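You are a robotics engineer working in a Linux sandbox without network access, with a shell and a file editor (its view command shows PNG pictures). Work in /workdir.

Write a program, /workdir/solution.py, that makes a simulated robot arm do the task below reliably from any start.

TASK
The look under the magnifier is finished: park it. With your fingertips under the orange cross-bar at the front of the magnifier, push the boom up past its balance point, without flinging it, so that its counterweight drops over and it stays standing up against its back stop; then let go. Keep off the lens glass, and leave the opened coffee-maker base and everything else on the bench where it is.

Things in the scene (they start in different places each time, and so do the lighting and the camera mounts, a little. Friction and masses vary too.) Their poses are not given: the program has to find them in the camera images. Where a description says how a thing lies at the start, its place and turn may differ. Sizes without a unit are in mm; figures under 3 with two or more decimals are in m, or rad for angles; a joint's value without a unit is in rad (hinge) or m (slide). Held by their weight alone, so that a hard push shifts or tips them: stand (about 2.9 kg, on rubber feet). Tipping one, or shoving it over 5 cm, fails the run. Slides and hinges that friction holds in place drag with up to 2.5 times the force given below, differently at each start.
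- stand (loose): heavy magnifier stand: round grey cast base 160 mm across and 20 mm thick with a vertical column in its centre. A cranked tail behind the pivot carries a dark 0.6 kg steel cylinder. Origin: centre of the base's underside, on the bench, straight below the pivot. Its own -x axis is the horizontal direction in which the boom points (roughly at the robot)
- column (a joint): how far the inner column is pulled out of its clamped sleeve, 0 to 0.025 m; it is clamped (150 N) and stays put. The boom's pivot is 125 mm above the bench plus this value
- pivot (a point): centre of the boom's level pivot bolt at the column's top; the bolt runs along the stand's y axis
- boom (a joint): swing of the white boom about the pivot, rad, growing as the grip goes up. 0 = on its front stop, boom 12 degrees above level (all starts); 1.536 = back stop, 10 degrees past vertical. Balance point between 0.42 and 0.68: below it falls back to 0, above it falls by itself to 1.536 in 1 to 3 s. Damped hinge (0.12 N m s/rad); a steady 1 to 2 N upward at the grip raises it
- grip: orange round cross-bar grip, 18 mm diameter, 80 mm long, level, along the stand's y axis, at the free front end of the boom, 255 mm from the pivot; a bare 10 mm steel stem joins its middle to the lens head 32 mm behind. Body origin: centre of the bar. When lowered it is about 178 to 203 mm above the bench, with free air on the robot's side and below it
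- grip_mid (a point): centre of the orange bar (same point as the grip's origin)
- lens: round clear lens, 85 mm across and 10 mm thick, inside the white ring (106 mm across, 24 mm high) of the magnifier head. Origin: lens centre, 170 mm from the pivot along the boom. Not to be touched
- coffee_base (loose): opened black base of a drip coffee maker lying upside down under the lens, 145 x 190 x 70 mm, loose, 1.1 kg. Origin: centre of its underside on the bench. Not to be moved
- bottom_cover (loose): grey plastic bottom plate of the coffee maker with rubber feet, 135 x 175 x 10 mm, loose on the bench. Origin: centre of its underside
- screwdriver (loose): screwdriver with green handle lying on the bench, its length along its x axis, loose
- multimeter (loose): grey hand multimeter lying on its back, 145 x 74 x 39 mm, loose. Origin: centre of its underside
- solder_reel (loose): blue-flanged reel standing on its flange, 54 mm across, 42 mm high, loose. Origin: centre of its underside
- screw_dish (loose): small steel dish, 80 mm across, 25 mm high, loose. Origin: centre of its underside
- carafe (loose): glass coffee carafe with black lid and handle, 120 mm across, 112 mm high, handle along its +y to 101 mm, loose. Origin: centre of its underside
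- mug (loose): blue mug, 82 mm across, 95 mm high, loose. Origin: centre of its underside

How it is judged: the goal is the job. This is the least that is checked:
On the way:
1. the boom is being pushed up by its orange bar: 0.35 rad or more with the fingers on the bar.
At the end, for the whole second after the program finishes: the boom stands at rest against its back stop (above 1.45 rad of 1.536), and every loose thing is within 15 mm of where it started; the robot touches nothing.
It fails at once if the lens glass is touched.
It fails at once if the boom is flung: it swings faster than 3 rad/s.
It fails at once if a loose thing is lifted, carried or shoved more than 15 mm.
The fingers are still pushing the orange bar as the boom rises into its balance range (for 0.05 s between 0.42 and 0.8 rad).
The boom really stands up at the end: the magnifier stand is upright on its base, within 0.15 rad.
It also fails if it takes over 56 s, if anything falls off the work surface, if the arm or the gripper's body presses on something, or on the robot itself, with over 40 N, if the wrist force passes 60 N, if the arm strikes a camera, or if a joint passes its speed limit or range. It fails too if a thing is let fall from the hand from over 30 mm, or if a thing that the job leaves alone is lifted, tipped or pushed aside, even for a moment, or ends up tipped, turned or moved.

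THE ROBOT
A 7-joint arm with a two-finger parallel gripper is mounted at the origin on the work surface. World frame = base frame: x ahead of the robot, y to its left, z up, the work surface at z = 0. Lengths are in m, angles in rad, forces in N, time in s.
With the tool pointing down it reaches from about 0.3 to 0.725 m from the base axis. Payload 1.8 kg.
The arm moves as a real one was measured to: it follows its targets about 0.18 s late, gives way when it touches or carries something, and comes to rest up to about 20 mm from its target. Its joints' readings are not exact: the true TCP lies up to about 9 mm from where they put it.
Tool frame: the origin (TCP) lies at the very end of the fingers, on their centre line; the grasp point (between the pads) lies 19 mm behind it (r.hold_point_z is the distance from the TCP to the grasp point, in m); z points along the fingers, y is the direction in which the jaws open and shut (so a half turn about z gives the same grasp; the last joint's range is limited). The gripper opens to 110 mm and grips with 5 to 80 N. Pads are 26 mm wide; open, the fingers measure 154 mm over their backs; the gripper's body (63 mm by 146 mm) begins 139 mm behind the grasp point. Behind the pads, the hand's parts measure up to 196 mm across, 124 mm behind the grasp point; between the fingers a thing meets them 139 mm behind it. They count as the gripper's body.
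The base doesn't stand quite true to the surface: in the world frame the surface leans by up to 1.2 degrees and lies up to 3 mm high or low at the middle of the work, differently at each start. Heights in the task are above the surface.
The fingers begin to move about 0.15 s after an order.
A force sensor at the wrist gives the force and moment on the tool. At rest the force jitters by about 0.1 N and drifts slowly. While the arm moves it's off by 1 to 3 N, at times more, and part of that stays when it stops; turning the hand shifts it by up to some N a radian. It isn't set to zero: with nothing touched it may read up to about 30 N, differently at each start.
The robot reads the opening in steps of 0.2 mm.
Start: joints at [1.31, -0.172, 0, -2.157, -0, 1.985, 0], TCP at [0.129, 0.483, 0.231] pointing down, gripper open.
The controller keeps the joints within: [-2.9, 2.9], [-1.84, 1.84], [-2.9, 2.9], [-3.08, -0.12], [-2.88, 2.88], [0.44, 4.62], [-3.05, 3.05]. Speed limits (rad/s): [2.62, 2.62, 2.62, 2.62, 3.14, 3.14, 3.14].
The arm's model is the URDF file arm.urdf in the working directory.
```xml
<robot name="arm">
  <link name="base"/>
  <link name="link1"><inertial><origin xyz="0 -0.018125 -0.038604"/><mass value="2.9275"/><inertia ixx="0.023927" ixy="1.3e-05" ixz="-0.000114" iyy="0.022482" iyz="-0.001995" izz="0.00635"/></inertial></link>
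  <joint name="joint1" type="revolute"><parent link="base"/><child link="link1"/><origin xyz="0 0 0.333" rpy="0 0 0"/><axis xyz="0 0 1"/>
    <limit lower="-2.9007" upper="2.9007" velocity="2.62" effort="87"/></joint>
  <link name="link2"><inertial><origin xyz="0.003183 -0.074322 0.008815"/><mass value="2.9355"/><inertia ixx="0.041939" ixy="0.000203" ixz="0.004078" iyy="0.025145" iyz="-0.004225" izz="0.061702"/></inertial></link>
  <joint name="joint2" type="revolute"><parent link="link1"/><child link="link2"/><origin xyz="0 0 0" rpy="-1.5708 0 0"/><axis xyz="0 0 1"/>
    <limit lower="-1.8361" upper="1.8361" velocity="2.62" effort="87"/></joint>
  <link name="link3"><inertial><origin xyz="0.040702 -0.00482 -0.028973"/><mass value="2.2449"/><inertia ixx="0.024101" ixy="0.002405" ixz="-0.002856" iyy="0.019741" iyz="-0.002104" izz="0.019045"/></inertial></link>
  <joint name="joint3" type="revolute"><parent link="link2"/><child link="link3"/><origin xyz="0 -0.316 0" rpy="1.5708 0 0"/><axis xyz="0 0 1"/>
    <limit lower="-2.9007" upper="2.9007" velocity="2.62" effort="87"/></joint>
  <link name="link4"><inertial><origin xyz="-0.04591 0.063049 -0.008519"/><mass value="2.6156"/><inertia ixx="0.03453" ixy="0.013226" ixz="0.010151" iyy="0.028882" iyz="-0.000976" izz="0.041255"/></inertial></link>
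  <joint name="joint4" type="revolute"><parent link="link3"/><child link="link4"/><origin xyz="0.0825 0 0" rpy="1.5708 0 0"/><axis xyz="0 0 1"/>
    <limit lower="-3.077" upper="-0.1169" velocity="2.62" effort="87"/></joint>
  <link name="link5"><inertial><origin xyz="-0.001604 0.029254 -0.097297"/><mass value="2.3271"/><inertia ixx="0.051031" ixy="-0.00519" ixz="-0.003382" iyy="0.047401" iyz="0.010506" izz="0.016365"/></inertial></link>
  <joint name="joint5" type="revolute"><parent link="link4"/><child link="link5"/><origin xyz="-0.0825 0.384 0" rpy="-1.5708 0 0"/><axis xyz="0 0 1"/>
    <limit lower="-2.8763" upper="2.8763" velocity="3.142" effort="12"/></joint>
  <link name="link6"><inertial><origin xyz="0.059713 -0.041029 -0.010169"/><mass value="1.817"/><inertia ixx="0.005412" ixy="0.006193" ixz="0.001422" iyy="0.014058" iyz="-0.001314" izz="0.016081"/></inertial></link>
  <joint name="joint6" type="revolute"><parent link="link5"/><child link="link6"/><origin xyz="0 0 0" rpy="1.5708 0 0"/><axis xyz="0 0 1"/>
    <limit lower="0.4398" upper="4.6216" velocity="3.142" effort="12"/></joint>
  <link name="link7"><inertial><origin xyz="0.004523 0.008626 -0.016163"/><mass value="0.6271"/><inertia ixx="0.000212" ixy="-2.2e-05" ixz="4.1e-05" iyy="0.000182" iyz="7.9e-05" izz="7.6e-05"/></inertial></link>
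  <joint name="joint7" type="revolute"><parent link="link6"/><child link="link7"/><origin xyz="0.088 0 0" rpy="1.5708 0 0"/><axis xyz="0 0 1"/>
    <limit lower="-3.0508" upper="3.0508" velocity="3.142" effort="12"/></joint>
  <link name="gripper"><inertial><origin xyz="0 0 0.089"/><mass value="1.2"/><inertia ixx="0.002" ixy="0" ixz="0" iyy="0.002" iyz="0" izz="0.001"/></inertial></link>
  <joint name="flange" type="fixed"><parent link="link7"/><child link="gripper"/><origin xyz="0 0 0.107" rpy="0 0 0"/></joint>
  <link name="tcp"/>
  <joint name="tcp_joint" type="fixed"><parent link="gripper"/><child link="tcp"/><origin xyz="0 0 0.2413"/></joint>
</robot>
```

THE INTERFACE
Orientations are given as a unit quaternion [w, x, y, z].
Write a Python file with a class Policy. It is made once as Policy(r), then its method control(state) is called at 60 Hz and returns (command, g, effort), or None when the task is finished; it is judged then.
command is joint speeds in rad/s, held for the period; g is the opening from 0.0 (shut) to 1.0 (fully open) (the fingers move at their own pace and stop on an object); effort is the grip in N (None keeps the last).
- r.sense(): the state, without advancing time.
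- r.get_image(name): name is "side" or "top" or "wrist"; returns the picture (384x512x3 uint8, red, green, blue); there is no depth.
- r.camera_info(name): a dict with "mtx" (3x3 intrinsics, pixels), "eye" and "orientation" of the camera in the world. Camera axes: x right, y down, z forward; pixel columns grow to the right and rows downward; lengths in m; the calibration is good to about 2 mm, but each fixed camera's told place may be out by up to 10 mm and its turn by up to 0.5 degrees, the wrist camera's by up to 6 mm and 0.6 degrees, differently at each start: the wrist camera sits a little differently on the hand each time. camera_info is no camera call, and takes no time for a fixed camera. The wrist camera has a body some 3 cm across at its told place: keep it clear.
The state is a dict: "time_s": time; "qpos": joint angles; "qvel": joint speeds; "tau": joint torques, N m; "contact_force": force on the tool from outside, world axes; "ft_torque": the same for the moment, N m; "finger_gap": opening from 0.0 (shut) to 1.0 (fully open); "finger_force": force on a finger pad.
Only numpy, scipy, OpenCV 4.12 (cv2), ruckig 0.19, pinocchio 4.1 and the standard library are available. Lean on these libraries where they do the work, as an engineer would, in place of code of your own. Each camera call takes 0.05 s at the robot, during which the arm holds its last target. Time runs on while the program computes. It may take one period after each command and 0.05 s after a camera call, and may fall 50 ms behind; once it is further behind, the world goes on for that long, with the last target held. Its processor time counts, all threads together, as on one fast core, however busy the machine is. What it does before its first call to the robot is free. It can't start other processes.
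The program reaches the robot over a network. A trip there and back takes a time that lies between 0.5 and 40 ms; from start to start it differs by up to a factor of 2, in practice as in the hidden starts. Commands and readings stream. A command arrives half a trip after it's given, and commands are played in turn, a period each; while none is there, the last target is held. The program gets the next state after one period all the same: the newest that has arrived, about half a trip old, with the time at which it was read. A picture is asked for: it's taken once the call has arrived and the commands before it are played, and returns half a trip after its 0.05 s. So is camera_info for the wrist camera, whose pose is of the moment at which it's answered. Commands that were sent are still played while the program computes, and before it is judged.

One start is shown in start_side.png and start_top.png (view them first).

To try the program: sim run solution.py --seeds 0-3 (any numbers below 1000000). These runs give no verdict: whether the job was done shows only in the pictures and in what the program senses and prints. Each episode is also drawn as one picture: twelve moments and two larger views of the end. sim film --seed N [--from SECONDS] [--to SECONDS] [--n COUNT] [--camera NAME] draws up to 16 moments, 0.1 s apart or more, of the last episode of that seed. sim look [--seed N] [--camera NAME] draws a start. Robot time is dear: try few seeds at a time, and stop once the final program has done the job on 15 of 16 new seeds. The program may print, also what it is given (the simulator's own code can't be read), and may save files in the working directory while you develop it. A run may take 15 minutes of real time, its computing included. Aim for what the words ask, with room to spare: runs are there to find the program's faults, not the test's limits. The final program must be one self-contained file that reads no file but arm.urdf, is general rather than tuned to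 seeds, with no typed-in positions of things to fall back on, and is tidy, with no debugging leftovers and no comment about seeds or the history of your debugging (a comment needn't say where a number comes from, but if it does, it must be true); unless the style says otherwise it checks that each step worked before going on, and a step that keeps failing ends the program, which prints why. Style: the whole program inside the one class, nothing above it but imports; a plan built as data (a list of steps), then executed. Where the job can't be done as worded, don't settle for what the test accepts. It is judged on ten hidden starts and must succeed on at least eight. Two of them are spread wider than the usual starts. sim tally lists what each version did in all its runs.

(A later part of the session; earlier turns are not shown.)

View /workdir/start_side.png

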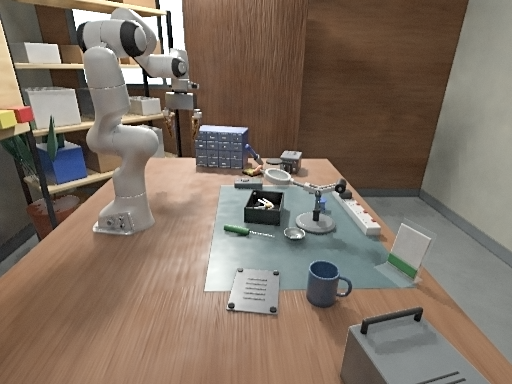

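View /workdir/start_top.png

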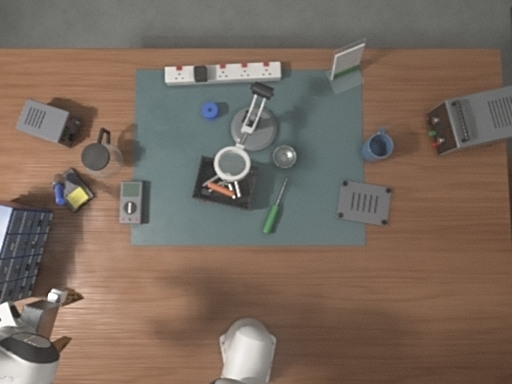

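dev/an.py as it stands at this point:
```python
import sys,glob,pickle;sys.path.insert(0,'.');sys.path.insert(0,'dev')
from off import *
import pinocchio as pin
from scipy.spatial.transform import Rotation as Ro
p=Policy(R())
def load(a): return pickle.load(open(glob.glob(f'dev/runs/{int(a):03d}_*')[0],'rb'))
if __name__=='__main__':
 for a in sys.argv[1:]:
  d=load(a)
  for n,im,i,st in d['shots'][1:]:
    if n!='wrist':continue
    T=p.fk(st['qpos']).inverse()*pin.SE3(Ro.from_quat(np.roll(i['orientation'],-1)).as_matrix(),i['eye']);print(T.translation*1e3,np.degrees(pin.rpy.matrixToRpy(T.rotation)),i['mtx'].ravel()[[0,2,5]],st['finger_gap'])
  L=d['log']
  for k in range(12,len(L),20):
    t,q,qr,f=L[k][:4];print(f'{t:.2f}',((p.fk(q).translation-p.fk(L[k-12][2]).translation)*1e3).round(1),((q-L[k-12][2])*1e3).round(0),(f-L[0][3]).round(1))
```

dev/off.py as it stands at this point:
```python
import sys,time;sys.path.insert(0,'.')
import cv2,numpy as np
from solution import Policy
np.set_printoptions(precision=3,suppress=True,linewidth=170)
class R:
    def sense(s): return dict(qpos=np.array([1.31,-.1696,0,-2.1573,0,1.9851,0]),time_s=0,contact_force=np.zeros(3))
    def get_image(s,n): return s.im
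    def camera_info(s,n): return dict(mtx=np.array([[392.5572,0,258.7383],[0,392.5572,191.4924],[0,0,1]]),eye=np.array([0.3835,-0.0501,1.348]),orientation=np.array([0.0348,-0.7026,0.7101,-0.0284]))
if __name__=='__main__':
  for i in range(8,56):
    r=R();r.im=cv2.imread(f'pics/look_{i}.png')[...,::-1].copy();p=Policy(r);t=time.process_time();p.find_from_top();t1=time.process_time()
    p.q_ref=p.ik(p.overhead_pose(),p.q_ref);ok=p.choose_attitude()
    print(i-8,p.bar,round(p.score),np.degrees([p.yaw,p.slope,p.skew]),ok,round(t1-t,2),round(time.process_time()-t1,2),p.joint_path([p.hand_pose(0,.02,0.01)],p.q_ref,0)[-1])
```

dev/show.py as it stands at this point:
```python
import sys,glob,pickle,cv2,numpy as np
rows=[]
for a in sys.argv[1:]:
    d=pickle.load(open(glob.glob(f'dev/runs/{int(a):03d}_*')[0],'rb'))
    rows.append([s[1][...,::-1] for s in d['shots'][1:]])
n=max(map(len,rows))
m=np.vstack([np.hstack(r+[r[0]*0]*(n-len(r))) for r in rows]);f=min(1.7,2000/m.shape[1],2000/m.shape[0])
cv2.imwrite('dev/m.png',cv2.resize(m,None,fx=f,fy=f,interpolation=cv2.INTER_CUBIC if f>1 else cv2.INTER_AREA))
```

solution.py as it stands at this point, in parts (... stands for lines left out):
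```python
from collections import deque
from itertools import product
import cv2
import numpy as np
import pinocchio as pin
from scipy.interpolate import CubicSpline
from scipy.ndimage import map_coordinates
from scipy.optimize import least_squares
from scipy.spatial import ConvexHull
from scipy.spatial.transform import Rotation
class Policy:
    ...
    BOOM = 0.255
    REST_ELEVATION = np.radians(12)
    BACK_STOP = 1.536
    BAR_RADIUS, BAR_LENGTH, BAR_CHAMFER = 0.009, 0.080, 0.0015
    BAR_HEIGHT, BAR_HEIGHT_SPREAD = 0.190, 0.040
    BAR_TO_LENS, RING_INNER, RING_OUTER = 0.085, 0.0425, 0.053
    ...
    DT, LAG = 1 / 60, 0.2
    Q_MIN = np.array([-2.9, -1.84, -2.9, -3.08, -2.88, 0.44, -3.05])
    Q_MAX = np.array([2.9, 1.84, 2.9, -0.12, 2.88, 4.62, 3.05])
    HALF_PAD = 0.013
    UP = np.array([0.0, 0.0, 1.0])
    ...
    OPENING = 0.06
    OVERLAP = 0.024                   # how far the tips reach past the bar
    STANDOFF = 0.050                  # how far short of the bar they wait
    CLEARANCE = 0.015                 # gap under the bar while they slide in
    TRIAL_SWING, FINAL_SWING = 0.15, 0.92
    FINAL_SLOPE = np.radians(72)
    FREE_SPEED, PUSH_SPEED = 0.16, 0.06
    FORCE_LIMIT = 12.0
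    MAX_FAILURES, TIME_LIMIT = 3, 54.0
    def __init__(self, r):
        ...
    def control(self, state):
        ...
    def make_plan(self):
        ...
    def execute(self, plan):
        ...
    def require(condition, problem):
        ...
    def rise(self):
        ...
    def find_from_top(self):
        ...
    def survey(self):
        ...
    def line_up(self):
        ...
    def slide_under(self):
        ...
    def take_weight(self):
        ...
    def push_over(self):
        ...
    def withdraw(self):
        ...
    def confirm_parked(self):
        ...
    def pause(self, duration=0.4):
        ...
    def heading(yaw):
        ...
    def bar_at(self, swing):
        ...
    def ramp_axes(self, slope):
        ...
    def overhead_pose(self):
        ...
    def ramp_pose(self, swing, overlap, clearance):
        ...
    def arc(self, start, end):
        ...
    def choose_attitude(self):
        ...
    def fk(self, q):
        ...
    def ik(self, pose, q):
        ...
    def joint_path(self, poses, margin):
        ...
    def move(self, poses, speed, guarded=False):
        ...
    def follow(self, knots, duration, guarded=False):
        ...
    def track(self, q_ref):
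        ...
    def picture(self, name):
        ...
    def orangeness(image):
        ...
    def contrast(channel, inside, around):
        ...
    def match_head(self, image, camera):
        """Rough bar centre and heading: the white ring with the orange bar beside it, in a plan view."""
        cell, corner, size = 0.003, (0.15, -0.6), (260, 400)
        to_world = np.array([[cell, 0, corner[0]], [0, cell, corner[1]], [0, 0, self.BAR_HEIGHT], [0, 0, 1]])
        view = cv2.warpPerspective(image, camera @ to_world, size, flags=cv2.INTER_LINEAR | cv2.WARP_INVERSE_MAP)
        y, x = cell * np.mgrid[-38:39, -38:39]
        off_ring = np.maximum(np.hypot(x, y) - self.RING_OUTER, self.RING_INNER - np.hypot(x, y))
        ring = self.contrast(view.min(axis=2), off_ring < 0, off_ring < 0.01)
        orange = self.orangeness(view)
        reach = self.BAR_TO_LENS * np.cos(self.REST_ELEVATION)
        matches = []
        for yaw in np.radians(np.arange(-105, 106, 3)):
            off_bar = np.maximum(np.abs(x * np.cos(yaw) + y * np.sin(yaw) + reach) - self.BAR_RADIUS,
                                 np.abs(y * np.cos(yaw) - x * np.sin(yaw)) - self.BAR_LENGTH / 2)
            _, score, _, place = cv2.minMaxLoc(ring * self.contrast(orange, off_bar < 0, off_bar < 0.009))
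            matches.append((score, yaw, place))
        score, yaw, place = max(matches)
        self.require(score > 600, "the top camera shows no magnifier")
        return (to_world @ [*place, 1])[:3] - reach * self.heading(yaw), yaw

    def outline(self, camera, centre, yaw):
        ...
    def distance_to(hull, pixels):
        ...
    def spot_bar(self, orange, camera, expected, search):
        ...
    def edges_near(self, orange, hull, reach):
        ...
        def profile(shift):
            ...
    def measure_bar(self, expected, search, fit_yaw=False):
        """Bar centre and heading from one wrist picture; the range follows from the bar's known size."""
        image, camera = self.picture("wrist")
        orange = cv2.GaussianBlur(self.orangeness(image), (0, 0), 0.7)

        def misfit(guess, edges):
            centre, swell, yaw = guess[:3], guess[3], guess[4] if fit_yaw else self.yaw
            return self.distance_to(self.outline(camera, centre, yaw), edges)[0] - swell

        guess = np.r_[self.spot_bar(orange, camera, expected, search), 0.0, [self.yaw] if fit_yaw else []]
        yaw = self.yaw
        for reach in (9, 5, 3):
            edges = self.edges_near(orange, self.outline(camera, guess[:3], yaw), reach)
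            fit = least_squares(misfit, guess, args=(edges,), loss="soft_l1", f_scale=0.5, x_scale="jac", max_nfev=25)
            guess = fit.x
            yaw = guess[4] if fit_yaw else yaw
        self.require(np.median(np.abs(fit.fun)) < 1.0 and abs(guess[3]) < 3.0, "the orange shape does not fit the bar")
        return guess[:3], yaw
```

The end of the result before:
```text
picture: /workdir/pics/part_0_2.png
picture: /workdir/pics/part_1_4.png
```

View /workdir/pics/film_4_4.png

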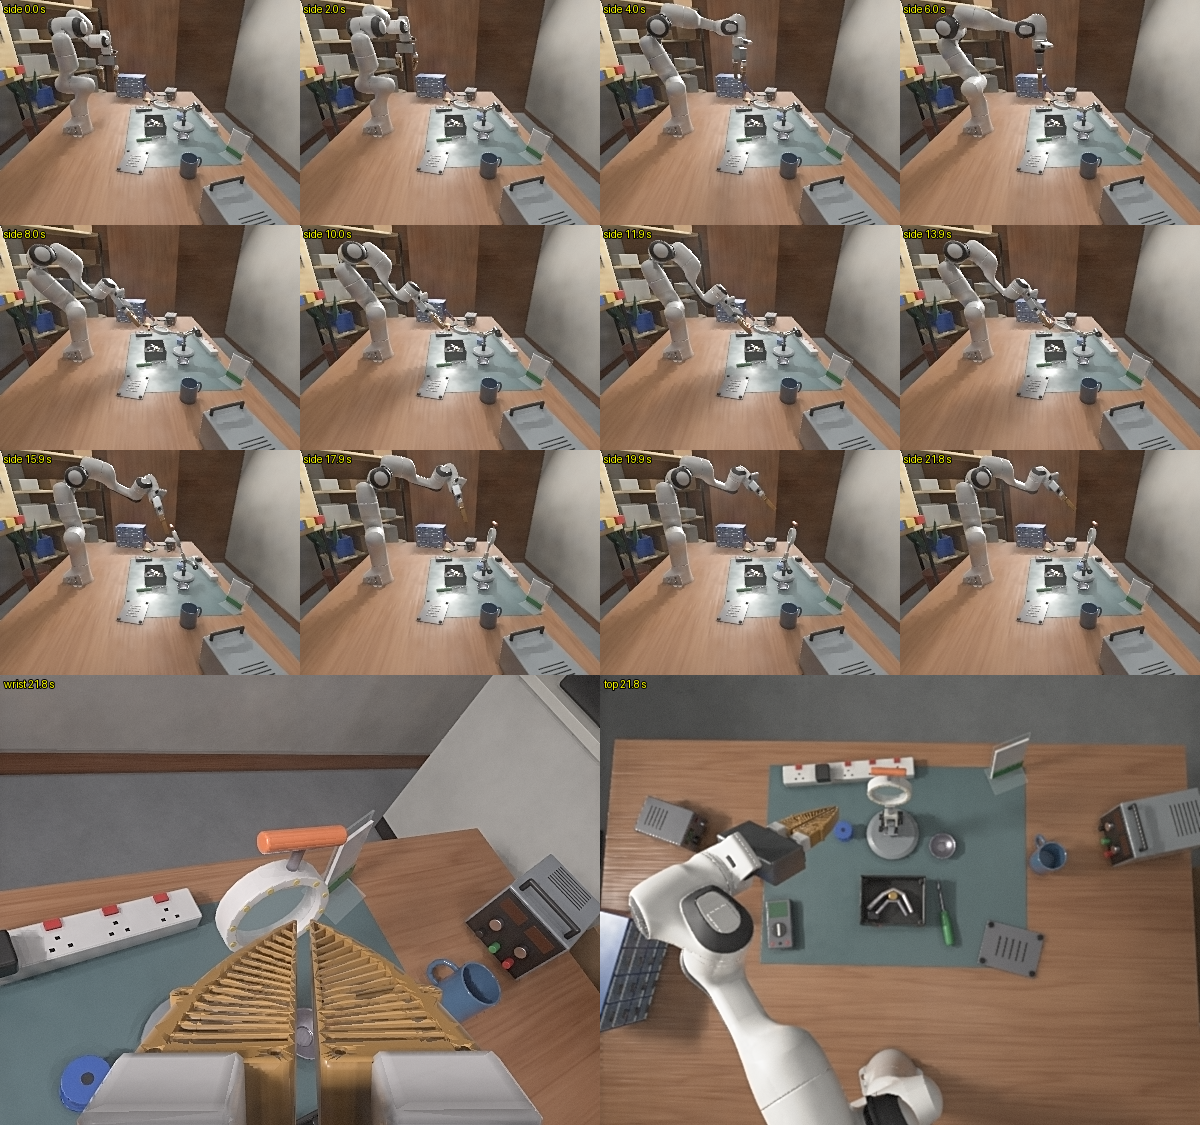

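```bash
cd /workdir; sim film --seed 2 --from 12.8 --to 17.3 --n 16 --camera wrist; sim film --seed 4 --from 15.4 --to 16.9 --n 16 --camera side; python3 dev/an.py 2 | sed -n 30,70p
```

View /workdir/pics/part_2_2.png

View /workdir/pics/part_3_4.png

```text
picture: /workdir/pics/part_2_2.png
picture: /workdir/pics/part_3_4.png
8.88 [ 0.7  1.1 -0.4] [-2. -4. -1. -2. -1.  9.  4.] [ 0.4  1.  -1. ]
9.32 [ 0.3  0.6 -0.3] [-1. -1. -0. -1. -1.  4.  4.] [ 0.4  1.2 -0.7]
9.66 [-1.4  2.8  3.1] [ 14.  -5.   4.  -1.   0. -12.   5.] [ 0.4  1.4 -0.3]
9.99 [-2.8  0.   8.9] [ 17. -15.  14.  -4.   2. -34.   5.] [-0.2  1.1  0.3]
10.32 [-1.2 -2.7  3.2] [  4.  -2.   6.  -0.   2. -19.   1.] [ 0.4  1.1 -2.3]
10.66 [-0.5 -1.4 -1.5] [  1.  12.   3.   6.   4. -12.   2.] [ 0.4  1.1 -1.2]
10.99 [ 0.7  0.7 -1.9] [ 1. 15.  3.  9.  3. -7.  3.] [ 0.4  1.9 -0.9]
11.32 [ 0.9  1.  -2.2] [ 1. 15.  2.  8.  1. -5.  4.] [-0.   1.6 -1.3]
11.66 [ 0.1  1.1 -3.6] [ 3. 14.  2.  3. -8. -4. 29.] [ 1.1  2.2 -1.4]
11.99 [ 3.5  0.3 -5.7] [  1.  27.  -3.   4. -35.   1.  40.] [ 0.4  1.3 -1.8]
12.32 [ 3.7  0.4 -1.1] [  0.  11.  -5.   3. -22.   6.  19.] [ 0.1  2.3 -0.5]
12.66 [2.7 0.9 0.7] [ -1.  -2.  -5.  -2. -13.  12.   7.] [ 0.2  1.6 -1.1]
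12.99 [ 1.8  1.2 -0.2] [-1. -3. -5. -3. -8. 14.  1.] [ 0.3  1.2 -1.2]
13.43 [ 1.3  1.3 -0.7] [-1. -3. -5. -3. -4. 14. -1.] [ 0.2  1.7 -1.2]
13.77 [ 0.6  1.5 -1.6] [-0. -2. -6. -3. -1. 14. -2.] [-0.3  1.3 -1.8]
14.10 [-0.4  1.3 -3. ] [ 3.  2. -5. -2.  1.  8. -1.] [ 0.3  2.4 -2.2]
14.43 [-0.6  0.7 -1. ] [ 3. -2. -3. -3.  2.  4. -0.] [ 0.4  0.4 -1.1]
14.77 [-3.9 -0.8  4.9] [ -2. -27.   4. -16.   3.   2.  -3.] [ 0.4  0.4 -1.8]
15.10 [-7.  -0.8  8.2] [ -6. -42.  11. -26.   2.   2.  -3.] [-0.6  2.  -1.5]
15.43 [-3.5 -0.9  3.7] [ -7. -23.   7. -18.  -1.   7.  -1.] [ 0.2  1.3 -0.3]
15.77 [ 0.6 -1.7 -1.1] [-14.  -2.  10.  -6.  -1.   9.  -1.] [ 0.2  1.1 -0.8]
16.10 [ 2.3 -1.6 -2.5] [-17.   8.  12.   4.   1.   5.  -3.] [ 0.3  1.1 -0.9]
16.43 [ 2.4  0.5 -1.7] [-8. 11.  7. 10.  1. -1. -2.] [ 0.1  1.4 -0.4]
16.77 [ 2.1  0.9 -1.1] [-3. 10.  3. 11.  1. -3. -2.] [ 0.4  1.5 -0.6]
17.10 [ 2.1  0.8 -1.1] [-1. 10.  1. 11.  1. -4. -2.] [ 0.2  1.3 -0.8]
17.43 [ 2.1 -0.6 -4.3] [ 1. 14. -2.  8. -1. -2.  1.] [ 0.2  0.4 -1.5]
17.77 [ 0.9  1.4 -1. ] [ 9.  5. -7.  5.  0. -1.  1.] [1.8 1.4 0.3]
18.10 [0.  1.3 1.9] [10. -0. -8.  5.  2. -3. -2.] [ 0.4  1.2 -0.7]
18.43 [-0.4  1.   1.8] [10. -0. -8.  5.  2. -4. -2.] [ 0.4  1.3 -0.8]
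18.77 [-5.3 -2.8 -4.7] [  1.   9.  -9.  14.  24. -21. -25.] [ 0.2  0.5 -1.6]
19.10 [-4.2 -0.6 -1.6] [  1.  15.  -1.  31.  27. -33. -35.] [ 1.2  2.1 -1.1]
19.43 [-4.7  1.9 -0.4] [  4.   4.   2.  15.  20. -21. -18.] [-0.2  1.6 -1.1]
19.77 [-2.2  1.9 -0.3] [  3.   3.   2.   8.   6. -12.  -0.] [ 0.   1.6 -1. ]
20.21 [-1.2  2.3 -0.2] [ 4.  3.  2.  5.  2. -8.  2.] [ 0.3  1.7 -0.8]
```

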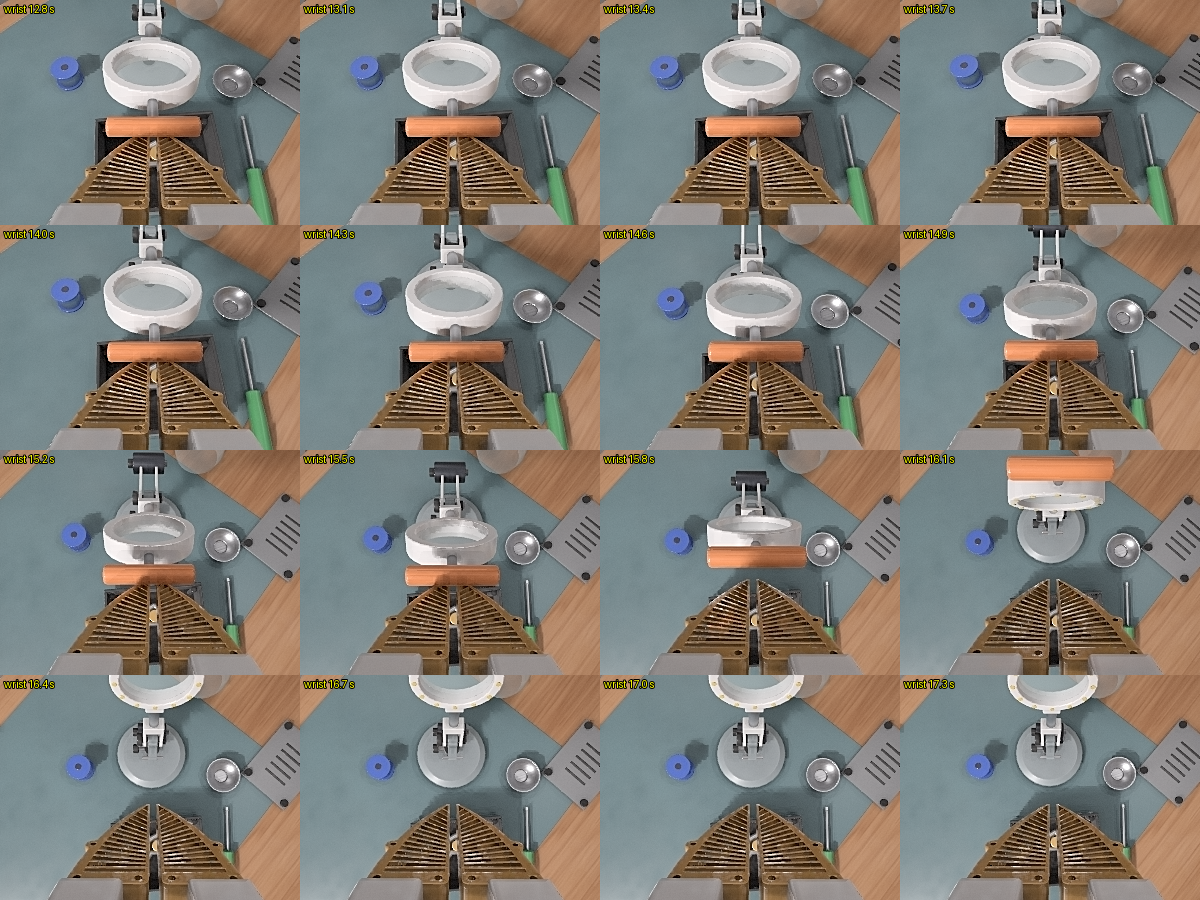

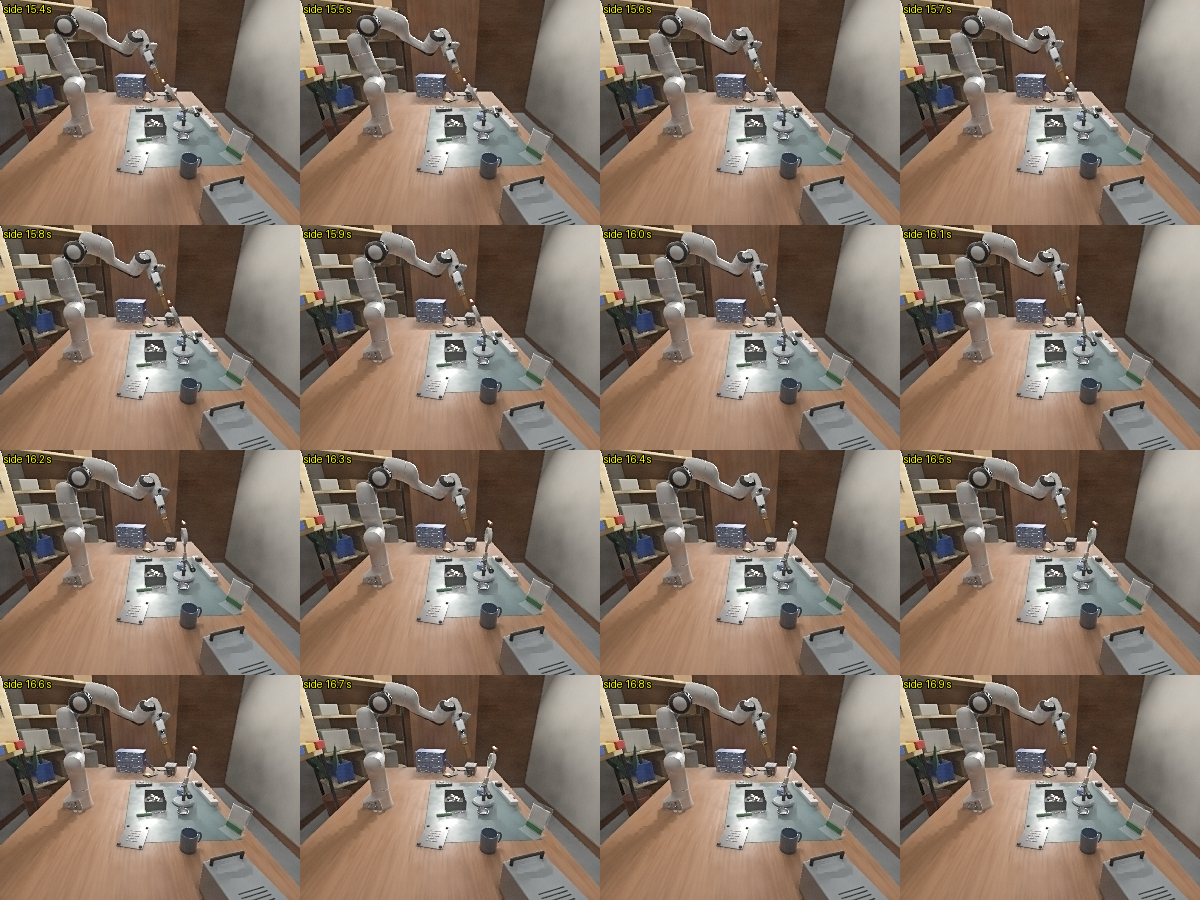

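```bash
cd /workdir; cat > dev/kin.py <<'E'
import sys,io,contextlib;sys.path.insert(0,'dev')
from off import *
rng=np.random.default_rng(0)
class P(Policy):
    def picture(s,n): return None,None
    def match_head(s,*a): return s.true.copy(),s.ty
    def measure_bar(s,e,search,fit_yaw=False):
        s.n+=1; return e+(rng.uniform(-.008,.008,3) if s.n<3 else 0),s.ty
bad=0;rec=[]
for k in range(300):
    az=rng.uniform(-.55,.55);rad=rng.uniform(.58,.82);yaw=az+rng.uniform(-1.0,1.0)*.8
    bar=np.r_[rad*np.array([np.cos(az),np.sin(az)])-.249*np.array([np.cos(yaw),np.sin(yaw)]),rng.uniform(.175,.206)]
    p=P(R());p.true=bar;p.ty=yaw;p.n=0;t=0;vm=0;cl=1;zmin=1;dm=1
    out=io.StringIO()
    with contextlib.redirect_stdout(out):
      while True:
        o=p.control(dict(time_s=t,qpos=p.past_refs[0],qvel=np.zeros(7),contact_force=np.zeros(3),finger_gap=p.opening));t+=1/60
        if o is None:break
        vm=max(vm,abs(o[0]).max());T=p.fk(p.q_ref);dm=min(dm,np.hypot(*p.data.oMi[6].translation[:2]))
        if p.n<2 and t>2:
            d=T.translation-bar;cl=min(cl,np.hypot(d@p.heading(yaw),d[2]))
    ok='parked' in out.getvalue();rec.append((t,vm,cl,dm,np.degrees(p.slope),abs(np.degrees(p.skew))))
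    if not ok: bad+=1;print(bar,np.hypot(*bar[:2]).round(3),round(rad,2),np.degrees([az,yaw]).round(),out.getvalue().split('\n')[0])
rec=np.array(rec);print(bad,rec.min(0),rec.max(0))
E
python3 dev/kin.py
```

```text
[ 0.327 -0.051  0.194] 0.331 0.58 [-10. -12.] Step 'survey' failed: no attitude of the hand can make the push.
1 [ 7.917  1.059  0.052  0.172 45.     0.   ] [20.25   1.657  0.117  0.412 60.    50.   ]
```

```bash
cd /workdir; sim run dev/d.py --seeds 100-105; python3 dev/show.py 4 5 6 7 8 9
```

View /workdir/dev/m.png

```text
seed 100: ran (22.9 s, 0.72 s of it while the program computed)
  peaks (forces smoothed over 0.04 s; joint_speed as a share of its limit): {'wrist_N': 1.9, 'joint_speed': 0.46}
  printed:
    t=6.2 bar [0.3979 0.187  0.2072] vs expected mm [ 6.6  7.3 17.2] yaw -5.2
    t=9.2 bar [0.3965 0.1936 0.204 ] vs expected mm [-1.4  6.6 -3.1] yaw -5.2
    t=13.4 bar [0.4054 0.1918 0.2392] vs expected mm [-1.8 -0.8 -1.5] yaw -5.2
    t=20.9 bar [0.6957 0.1638 0.4012] vs expected mm [ 6.7 -3.1 -1. ] yaw -5.2
    t=21.5 bar [0.6961 0.1635 0.4007] vs expected mm [ 7.1 -3.4 -1.5] yaw -5.2
    The magnifier is parked.
    dev/runs/006_555.pk [ 45. -15.]
seed 101: ran (22.57 s, 0.77 s of it while the program computed)
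  peaks (forces smoothed over 0.04 s; joint_speed as a share of its limit): {'wrist_N': 1.66, 'joint_speed': 0.46}
  printed:
    t=6.6 bar [0.4286 0.0154 0.188 ] vs expected mm [ 4.3 -5.3 -2. ] yaw -6.5
    t=9.7 bar [0.4287 0.0245 0.1845] vs expected mm [ 0.1  9.  -3.5] yaw -6.5
    t=13.9 bar [0.4369 0.0231 0.2214] vs expected mm [-2.5 -0.2  0.2] yaw -6.5
    t=20.6 bar [ 0.7175 -0.0103  0.3943] vs expected mm [-3.1 -1.4 11.7] yaw -6.5
    t=21.1 bar [ 0.7173 -0.01    0.3945] vs expected mm [-3.3 -1.2 11.8] yaw -6.5
    The magnifier is parked.
    dev/runs/004_741.pk [ 45. -35.]
seed 102: ran (25.79 s, 0.69 s of it while the program computed)
  peaks (forces smoothed over 0.04 s; joint_speed as a share of its limit): {'wrist_N': 1.75, 'joint_speed': 0.47}
  printed:
    t=5.2 bar [0.469  0.1495 0.1942] vs expected mm [ -0.3 -12.2   4.2] yaw -7.4
    t=8.4 bar [0.4687 0.1559 0.1993] vs expected mm [-0.3  6.4  5.1] yaw -7.4
    t=14.5 bar [0.4809 0.1528 0.2403] vs expected mm [ 1.6 -1.8  4.3] yaw -7.4
    t=23.9 bar [0.7626 0.1118 0.4017] vs expected mm [ 2.7 -6.4  4.3] yaw -7.4
    t=24.4 bar [0.7623 0.1121 0.4021] vs expected mm [ 2.3 -6.1  4.7] yaw -7.4
    The magnifier is parked.
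    dev/runs/007_651.pk [ 45. -10.]
seed 103: ran (22.39 s, 0.71 s of it while the program computed)
  peaks (forces smoothed over 0.04 s; joint_speed as a share of its limit): {'wrist_N': 1.7, 'joint_speed': 0.45}
  printed:
    t=6.3 bar [ 0.377  -0.2727  0.1989] vs expected mm [ -3.  -31.    8.9] yaw 16.4
    t=9.2 bar [ 0.3764 -0.2683  0.1925] vs expected mm [-0.6  4.4 -6.4] yaw 16.4
    t=13.2 bar [ 0.3858 -0.2657  0.2269] vs expected mm [-0.8 -0.4 -2.2] yaw 16.4
    t=20.5 bar [ 0.6596 -0.1843  0.3939] vs expected mm [1.5 0.8 3.3] yaw 16.4
    t=21.0 bar [ 0.6589 -0.1846  0.3944] vs expected mm [0.8 0.6 3.8] yaw 16.4
    The magnifier is parked.
    dev/runs/005_949.pk [45.  0.]
seed 104: ran (21.55 s, 0.78 s of it while the program computed)
  peaks (forces smoothed over 0.04 s; joint_speed as a share of its limit): {'wrist_N': 1.72, 'joint_speed': 0.46}
  printed:
    t=5.8 bar [0.4459 0.1174 0.1935] vs expected mm [12.5 -8.9  3.5] yaw 6.8
    t=8.9 bar [0.4447 0.1258 0.1913] vs expected mm [-1.1  8.4 -2.2] yaw 6.8
    t=12.9 bar [0.4538 0.1257 0.2267] vs expected mm [-1.5 -1.3 -1.2] yaw 6.8
    t=19.6 bar [0.7394 0.1557 0.394 ] vs expected mm [ 3.  -4.7  4.6] yaw 6.8
    t=20.1 bar [0.7391 0.1559 0.3942] vs expected mm [ 2.7 -4.5  4.8] yaw 6.8
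    The magnifier is parked.
    dev/runs/009_371.pk [ 45. -30.]
seed 105: ran (21.4 s, 0.76 s of it while the program computed)
  peaks (forces smoothed over 0.04 s; joint_speed as a share of its limit): {'wrist_N': 1.75, 'joint_speed': 0.46}
  printed:
    t=5.3 bar [0.4855 0.0771 0.1963] vs expected mm [ -2.4 -23.9   6.3] yaw 8.8
    t=8.6 bar [0.4816 0.0854 0.1974] vs expected mm [-4.   8.4  1.1] yaw 8.8
    t=12.7 bar [0.4918 0.0864 0.2378] vs expected mm [-0.3 -0.7  3.7] yaw 8.8
    t=19.5 bar [0.7737 0.1289 0.4005] vs expected mm [ 1.8 -1.4  5. ] yaw 8.8
    t=20.0 bar [0.7737 0.1287 0.4004] vs expected mm [ 1.9 -1.5  4.9] yaw 8.8
    The magnifier is parked.
    dev/runs/008_741.pk [ 45. -35.]
seed 100 drawn, picture: /workdir/pics/film_11_100.png
seed 101 drawn, picture: /workdir/pics/film_11_101.png
seed 102 drawn, picture: /workdir/pics/film_11_102.png
seed 103 drawn, picture: /workdir/pics/film_11_103.png
seed 104 drawn, picture: /workdir/pics/film_11_104.png
seed 105 drawn, picture: /workdir/pics/film_11_105.png
6 run
```

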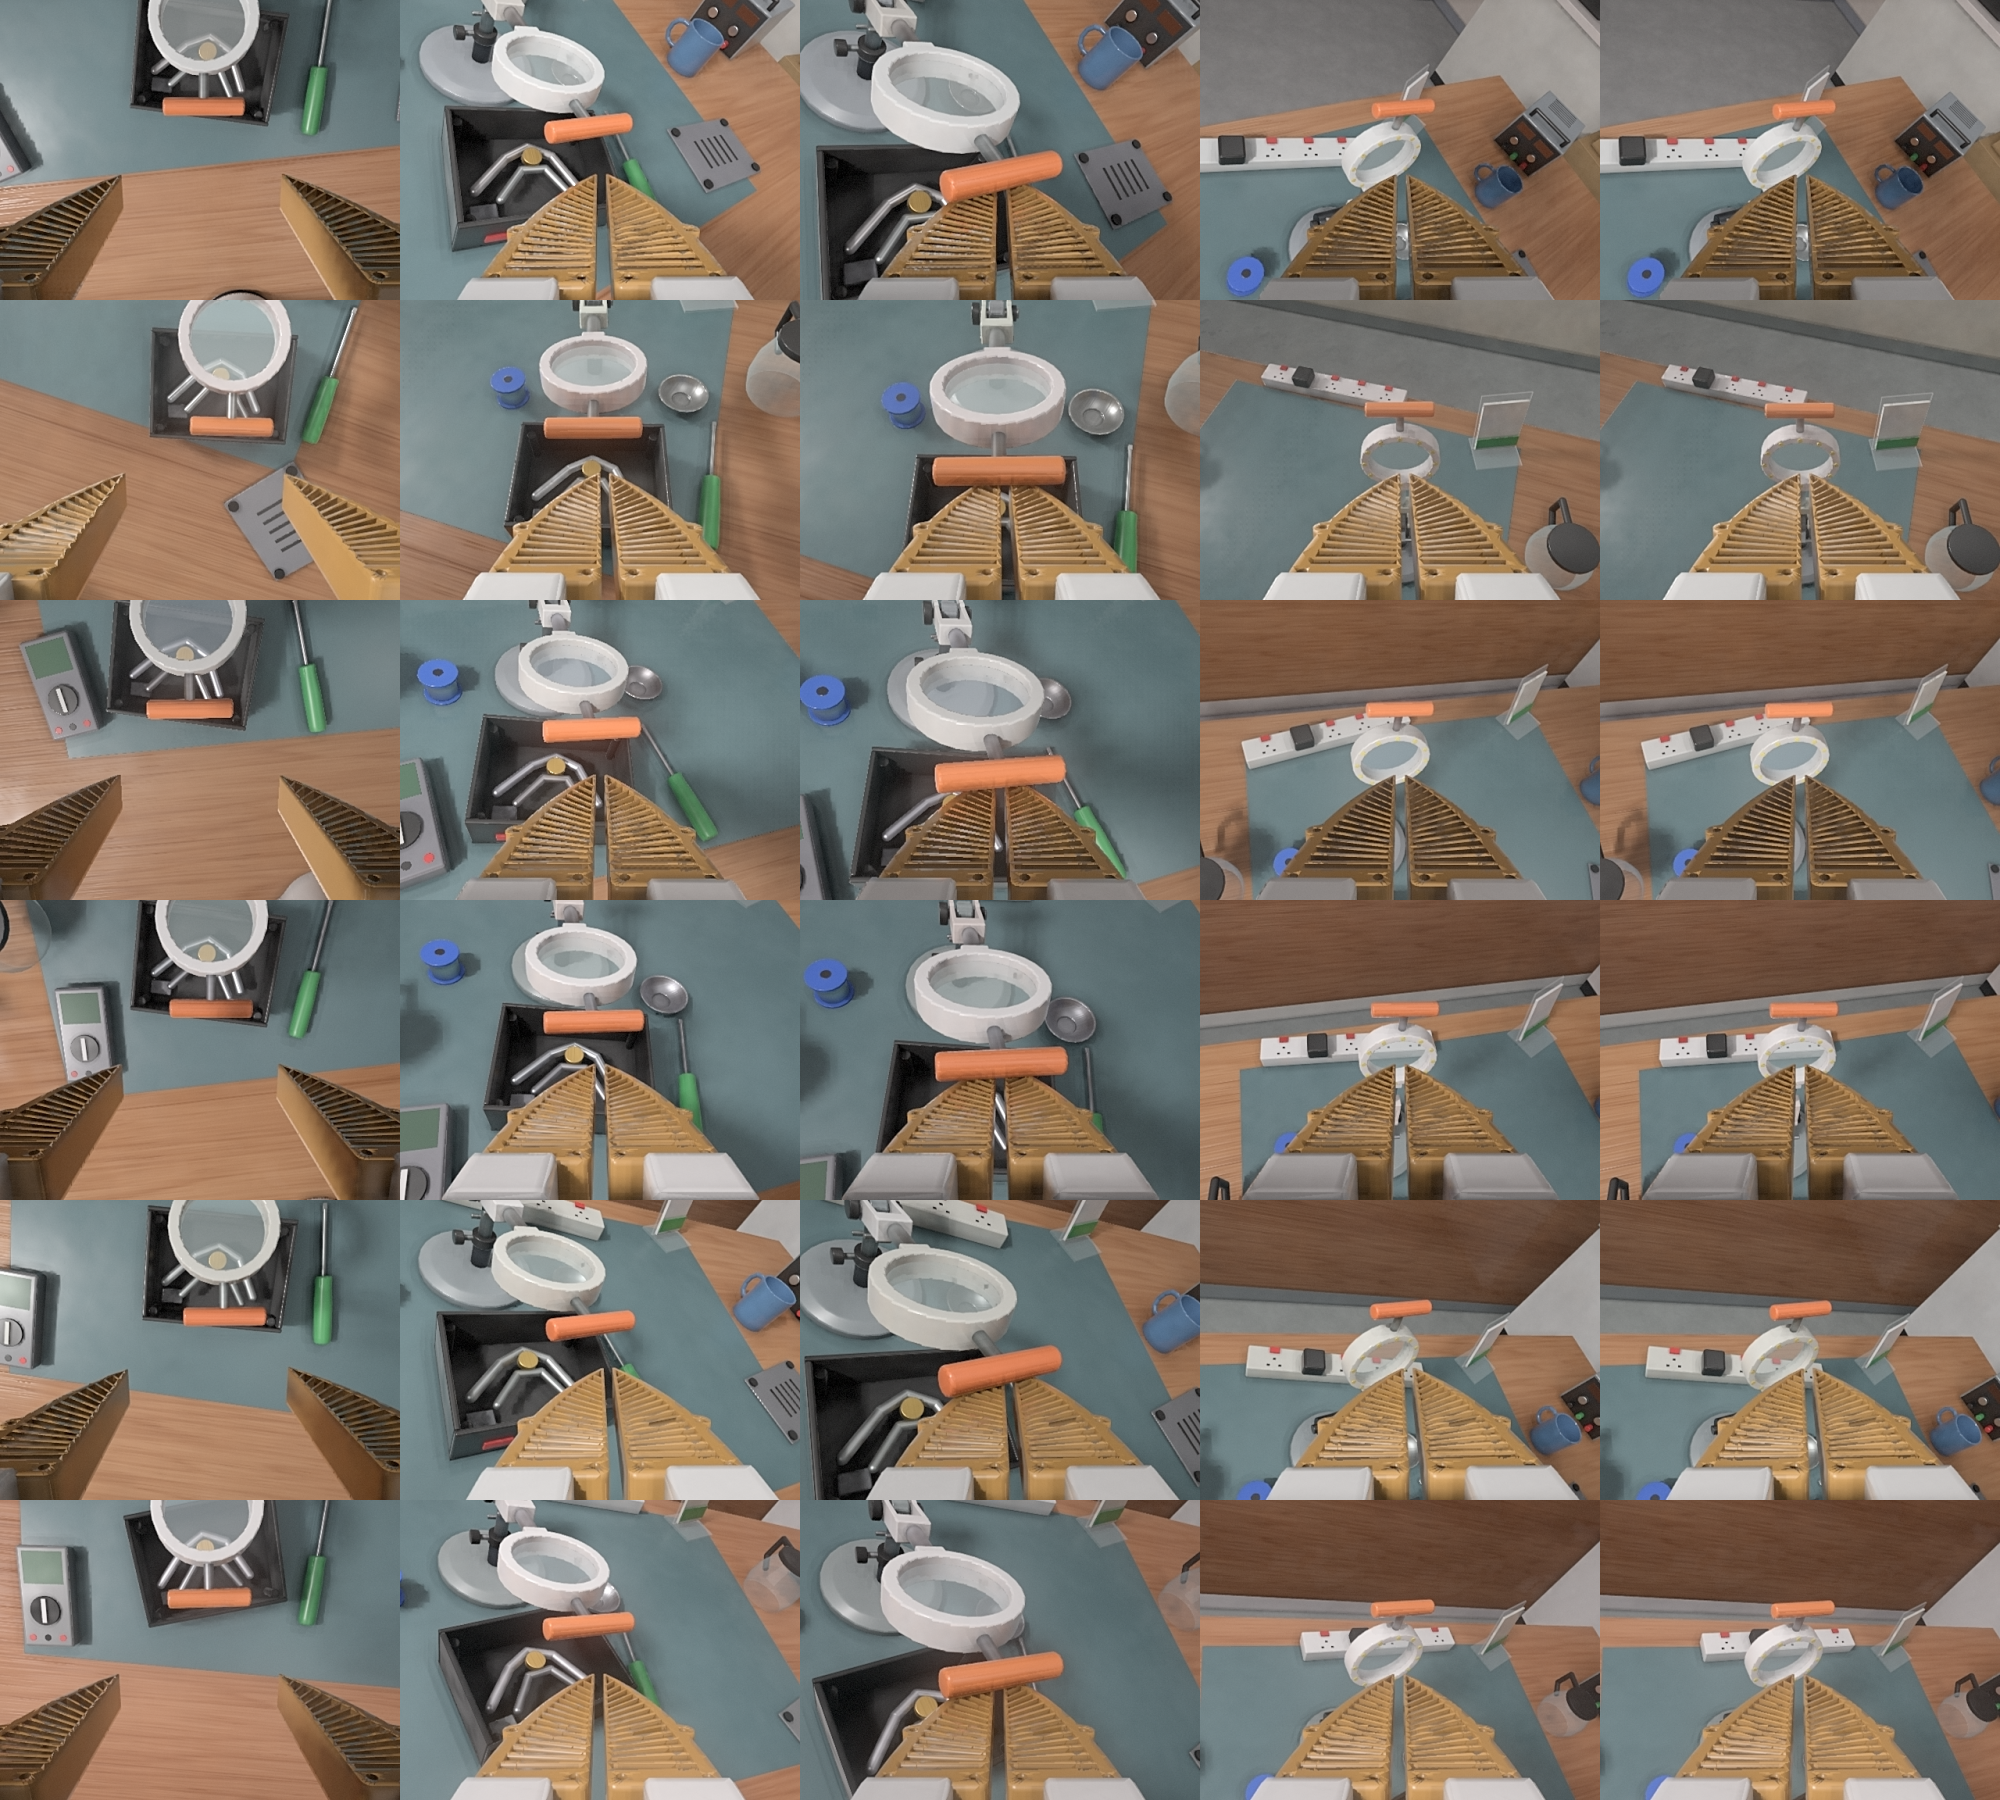

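```bash
cd /workdir; python3 dev/an.py 7 | sed -n 28,72p
cat > dev/marg.py <<'E'
import sys;sys.path.insert(0,'dev')
from an import *
import inspect
log=[]
def req(c,m):
    L=inspect.currentframe().f_back.f_locals
    if 'wrist camera' in m: log.append(f"sc{L['score']:.0f}")
    if 'unclear' in m and L['reach']==3: log.append(f"cl{L['clear'].mean():.2f}")
    if 'does not fit' in m: log.append(f"r{np.median(abs(L['fit'].fun)):.2f} sw{L['guess'][3]:.1f} |")
    if 'top camera' in m: log.append(f"top{L['score']:.0f} |")
    if not c: raise RuntimeError(m)
p.require=req
rng=np.random.default_rng(0)
for a in sys.argv[1:]:
    d=load(a);log.clear();s=d['shots'][0];p.r.im=s[1];p.r.camera_info=lambda n:s[2];p.match_head(*p.picture('top'));worst=0;fails=0
    for s,(e,se,fy,y) in list(zip(d['shots'][1:],d['meas']))[:4]:
        p.yaw=y;p.r.im=s[1];b,_=p.measure_bar(e,se,fy);n=len(log)
        for k in range(6):
            v=rng.normal(size=3);v*=(.045 if fy else .018)/np.linalg.norm(v);p.yaw=y+(rng.uniform(-.1,.1) if fy else 0);p.r.im=(s[1]*rng.uniform(.6,1.25)).clip(0,255)
            try: worst=max(worst,np.linalg.norm(p.measure_bar(b+v,se,fy)[0]-b))
            except RuntimeError as x: fails+=1;print('  ',se,x,p.r.im.mean()/s[1].mean())
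        del log[n:]
    print(a,*log,f'perturbed: {worst*1e3:.1f}mm fails {fails}')
E
python3 dev/marg.py 2 3 4 5 6 7 8 9
```

```text
8.17 [-0.4  1.9 -1.4] [-3. -4. -2. -6. -1. 16. -0.] [ 0.4  0.1 -0.2]
8.64 [ 0.4  0.6 -0.4] [-3. -0.  0. -1. -1.  6.  0.] [0.2 0.2 0.1]
8.97 [-0.5  0.7  1.1] [ 2. -4.  2. -2. -1. -1.  2.] [-0.4 -0.1  0.8]
9.31 [-4.9 -1.   9.2] [ 23. -28.  17.  -8.   5. -42.   8.] [-0.9  2.   1.8]
9.64 [-1.2 -3.7  2.8] [  6.  -5.   8.  -1.   5. -26.   1.] [0.7 0.3 1.5]
9.97 [ 1.3 -1.2 -4.5] [  0.  24.   3.  13.   1. -13.   5.] [0.2 0.7 0. ]
10.31 [ 1.8  1.4 -4.1] [ 0. 25.  3. 15.  0. -7.  5.] [-0.2  0.1 -0.1]
10.64 [ 1.9  2.  -4.1] [ 0. 25.  2. 15. -1. -4.  5.] [-0.1  0.2  0.2]
10.97 [ 2.7  2.3 -2. ] [ 0. 20.  1. 15. -1. -3.  5.] [ 0.5  0.3 -0.1]
11.31 [3.4 2.6 0.5] [ 0. 14.  1. 14. -1. -3.  5.] [0.3 0.4 0.3]
11.64 [1.8 1.4 0.2] [ 0.  8.  1.  8. -1. -2.  5.] [0.2 0.6 0.1]
11.97 [0.7 0.6 0.1] [ 0.  3.  0.  3. -1. -1.  5.] [ 0.2  0.4 -0.4]
12.31 [-3.6 -0.7 -2.9] [  4.  -5.  -0. -11. -10.   1.  24.] [-0.3  0.2 -0.7]
12.64 [-2.2 -2.1 -4.1] [  3.  -2.  -5. -15. -34.   6.  33.] [-0.8  0.4 -0.6]
12.97 [-0.6 -0.9 -2.2] [  2.  -3.  -9. -10. -21.  12.  16.] [-0.6 -0.5 -1.2]
13.31 [1.9 2.  1.2] [ -2.  -6. -10.  -7. -14.  24.   3.] [-0.6 -0.3 -0.1]
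13.64 [2.  2.9 1. ] [ -2.  -5. -10.  -5.  -8.  25.  -2.] [-0.5  0.7 -0.5]
13.97 [1.7 1.1 1.1] [-2. -5. -9. -4. -5. 18. -5.] [-0.   0.5 -0.3]
14.31 [ 1.2 -0.3  1.5] [-2. -5. -5. -2. -2.  8. -5.] [-0.1  0.6 -0.6]
14.77 [ 0.5 -0.8  1.3] [-2. -5. -2. -2. -0.  3. -5.] [-0.1  0.4 -0.3]
15.10 [-0.4 -0.8  0.1] [-1. -3. -1. -3.  0.  1.  0.] [-0.2  0.5 -1.3]
15.43 [-2.4  0.6 -2.8] [ 5.  2.  0. -3.  2. -3.  5.] [-1.4  0.  -0.3]
15.77 [-2.7  1.7 -2.9] [ 2.  2.  6. -3.  2. -3.  7.] [-0.3 -0.1 -1.5]
16.10 [-5.3  0.9  3.5] [ -6. -25.  16. -16.   3.  -1.   4.] [-0.8 -1.  -1. ]
16.43 [-7.5 -1.1  6.6] [ -4. -40.  10. -27.   0.   3.  -1.] [-0.1 -0.   0.3]
16.77 [-3.7 -1.2  2.9] [ -3. -22.   3. -20.  -2.   8.  -2.] [0.  0.4 0.4]
17.10 [ 0.7  0.  -1.2] [-2. -1.  1. -5. -1.  7. -3.] [ 0.6  0.5 -0.6]
17.43 [ 2.5  1.4 -1.9] [-1. 10.  1.  7. -0.  1. -3.] [ 0.4 -0.2 -0.4]
17.77 [ 3.1  1.8 -0.9] [-0. 13.  1. 14.  0. -4. -3.] [ 0.4  0.2 -0.3]
18.10 [ 2.8  1.7 -0.5] [ 0. 13.  1. 15.  1. -5. -3.] [-0.2  0.3 -0.2]
18.43 [ 2.9  1.5 -0.5] [ 0. 13.  1. 15.  1. -5. -3.] [-0.1  0.2 -0.1]
18.77 [ 2.9  1.3 -0.5] [ 0. 13.  0. 15.  1. -5. -3.] [-0.2  0.2  0.1]
19.10 [ 2.9  1.2 -0.5] [ 0. 13.  0. 15.  1. -5. -3.] [-0.   0.2  0. ]
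19.43 [ 2.9  1.1 -0.3] [ 0. 13.  0. 15.  1. -5. -3.] [0.  0.1 0.2]
19.77 [2.9 1.1 1.1] [ 0. 10.  0. 15.  1. -5. -3.] [-0.1  0.4 -0.2]
20.10 [ 2.2 -0.2  0.1] [-1.  7. -0.  9.  0. -2. -2.] [ 0.8  0.2 -0.1]
20.43 [-1.3 -6.9 -6.4] [ -7. -10.  -5. -27.   1.  15.   0.] [-0.1 -0.6 -0.2]
20.77 [-4.3 -2.2  2.5] [  1. -21.  -3. -20.   2.   6.   0.] [-0.1  1.2  0.1]
21.10 [-4.7 -1.8  2.9] [  1. -20.  -2. -16.   2.   2.  -1.] [0.4 0.4 0.2]
21.43 [-3.3 -1.1 -0.1] [  1. -11.  -2. -13.   2.   2.  -1.] [-0.1  0.5 -0.2]
21.77 [-1.2 -0.3 -0.2] [ 1. -5. -2. -6.  2.  2. -1.] [ 0.1  0.3 -0.3]
22.10 [-2.   0.9 -1.4] [ 1.  3. -2.  6. 10. -9. -8.] [-0.   0.1  0.3]
22.43 [ 6.4  3.  -1. ] [ -5.  56.  -1.  79.  29. -50. -36.] [-0.2 -0.8 -0.6]
22.77 [0.8 4.  5.7] [  2.  25.   4.  53.  25. -41. -26.] [-0.3  0.5 -0.1]
23.10 [-2.5  2.5  6.4] [  3.  -2.   3.  14.   7. -14.  -4.] [ 0.1  0.4 -0.4]
2 top3114 | sc65 cl1.00 r0.13 sw-0.6 | sc72 cl1.00 r0.23 sw-0.8 | sc63 cl1.00 r0.38 sw-1.4 | sc59 cl1.00 r0.16 sw-1.3 | perturbed: 5.0mm fails 0
3 top3013 | sc65 cl1.00 r0.15 sw-0.3 | sc70 cl1.00 r0.17 sw-0.6 | sc61 cl1.00 r0.18 sw-1.1 | sc36 cl1.00 r0.24 sw-1.0 | perturbed: 2.5mm fails 0
4 top3395 | sc68 cl1.00 r0.15 sw-0.7 | sc78 cl1.00 r0.25 sw-0.6 | sc68 cl1.00 r0.39 sw-1.1 | sc51 cl1.00 r0.21 sw-0.7 | perturbed: 8.8mm fails 0
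5 top3251 | sc55 cl1.00 r0.16 sw-0.4 | sc53 cl1.00 r0.27 sw-0.4 | sc52 cl1.00 r0.28 sw-0.5 | sc42 cl0.97 r0.26 sw-0.3 | perturbed: 7.7mm fails 0
6 top2637 | sc58 cl1.00 r0.12 sw-0.7 | sc70 cl1.00 r0.10 sw-0.7 | sc63 cl1.00 r0.21 sw-1.2 | sc57 cl1.00 r0.07 sw-0.5 | perturbed: 7.9mm fails 0
7 top2813 | sc60 cl1.00 r0.13 sw-0.6 | sc73 cl1.00 r0.10 sw-0.8 | sc65 cl1.00 r0.16 sw-1.3 | sc60 cl1.00 r0.12 sw-0.9 | perturbed: 2.4mm fails 0
8 top2798 | sc73 cl1.00 r0.07 sw-0.7 | sc77 cl1.00 r0.34 sw-0.7 | sc69 cl1.00 r0.43 sw-1.3 | sc70 cl1.00 r0.12 sw-0.8 | perturbed: 1.8mm fails 0
9 top3161 | sc61 cl1.00 r0.12 sw-0.6 | sc62 cl1.00 r0.10 sw-0.8 | sc56 cl1.00 r0.22 sw-1.3 | sc50 cl1.00 r0.16 sw-0.8 | perturbed: 1.1mm fails 0
```

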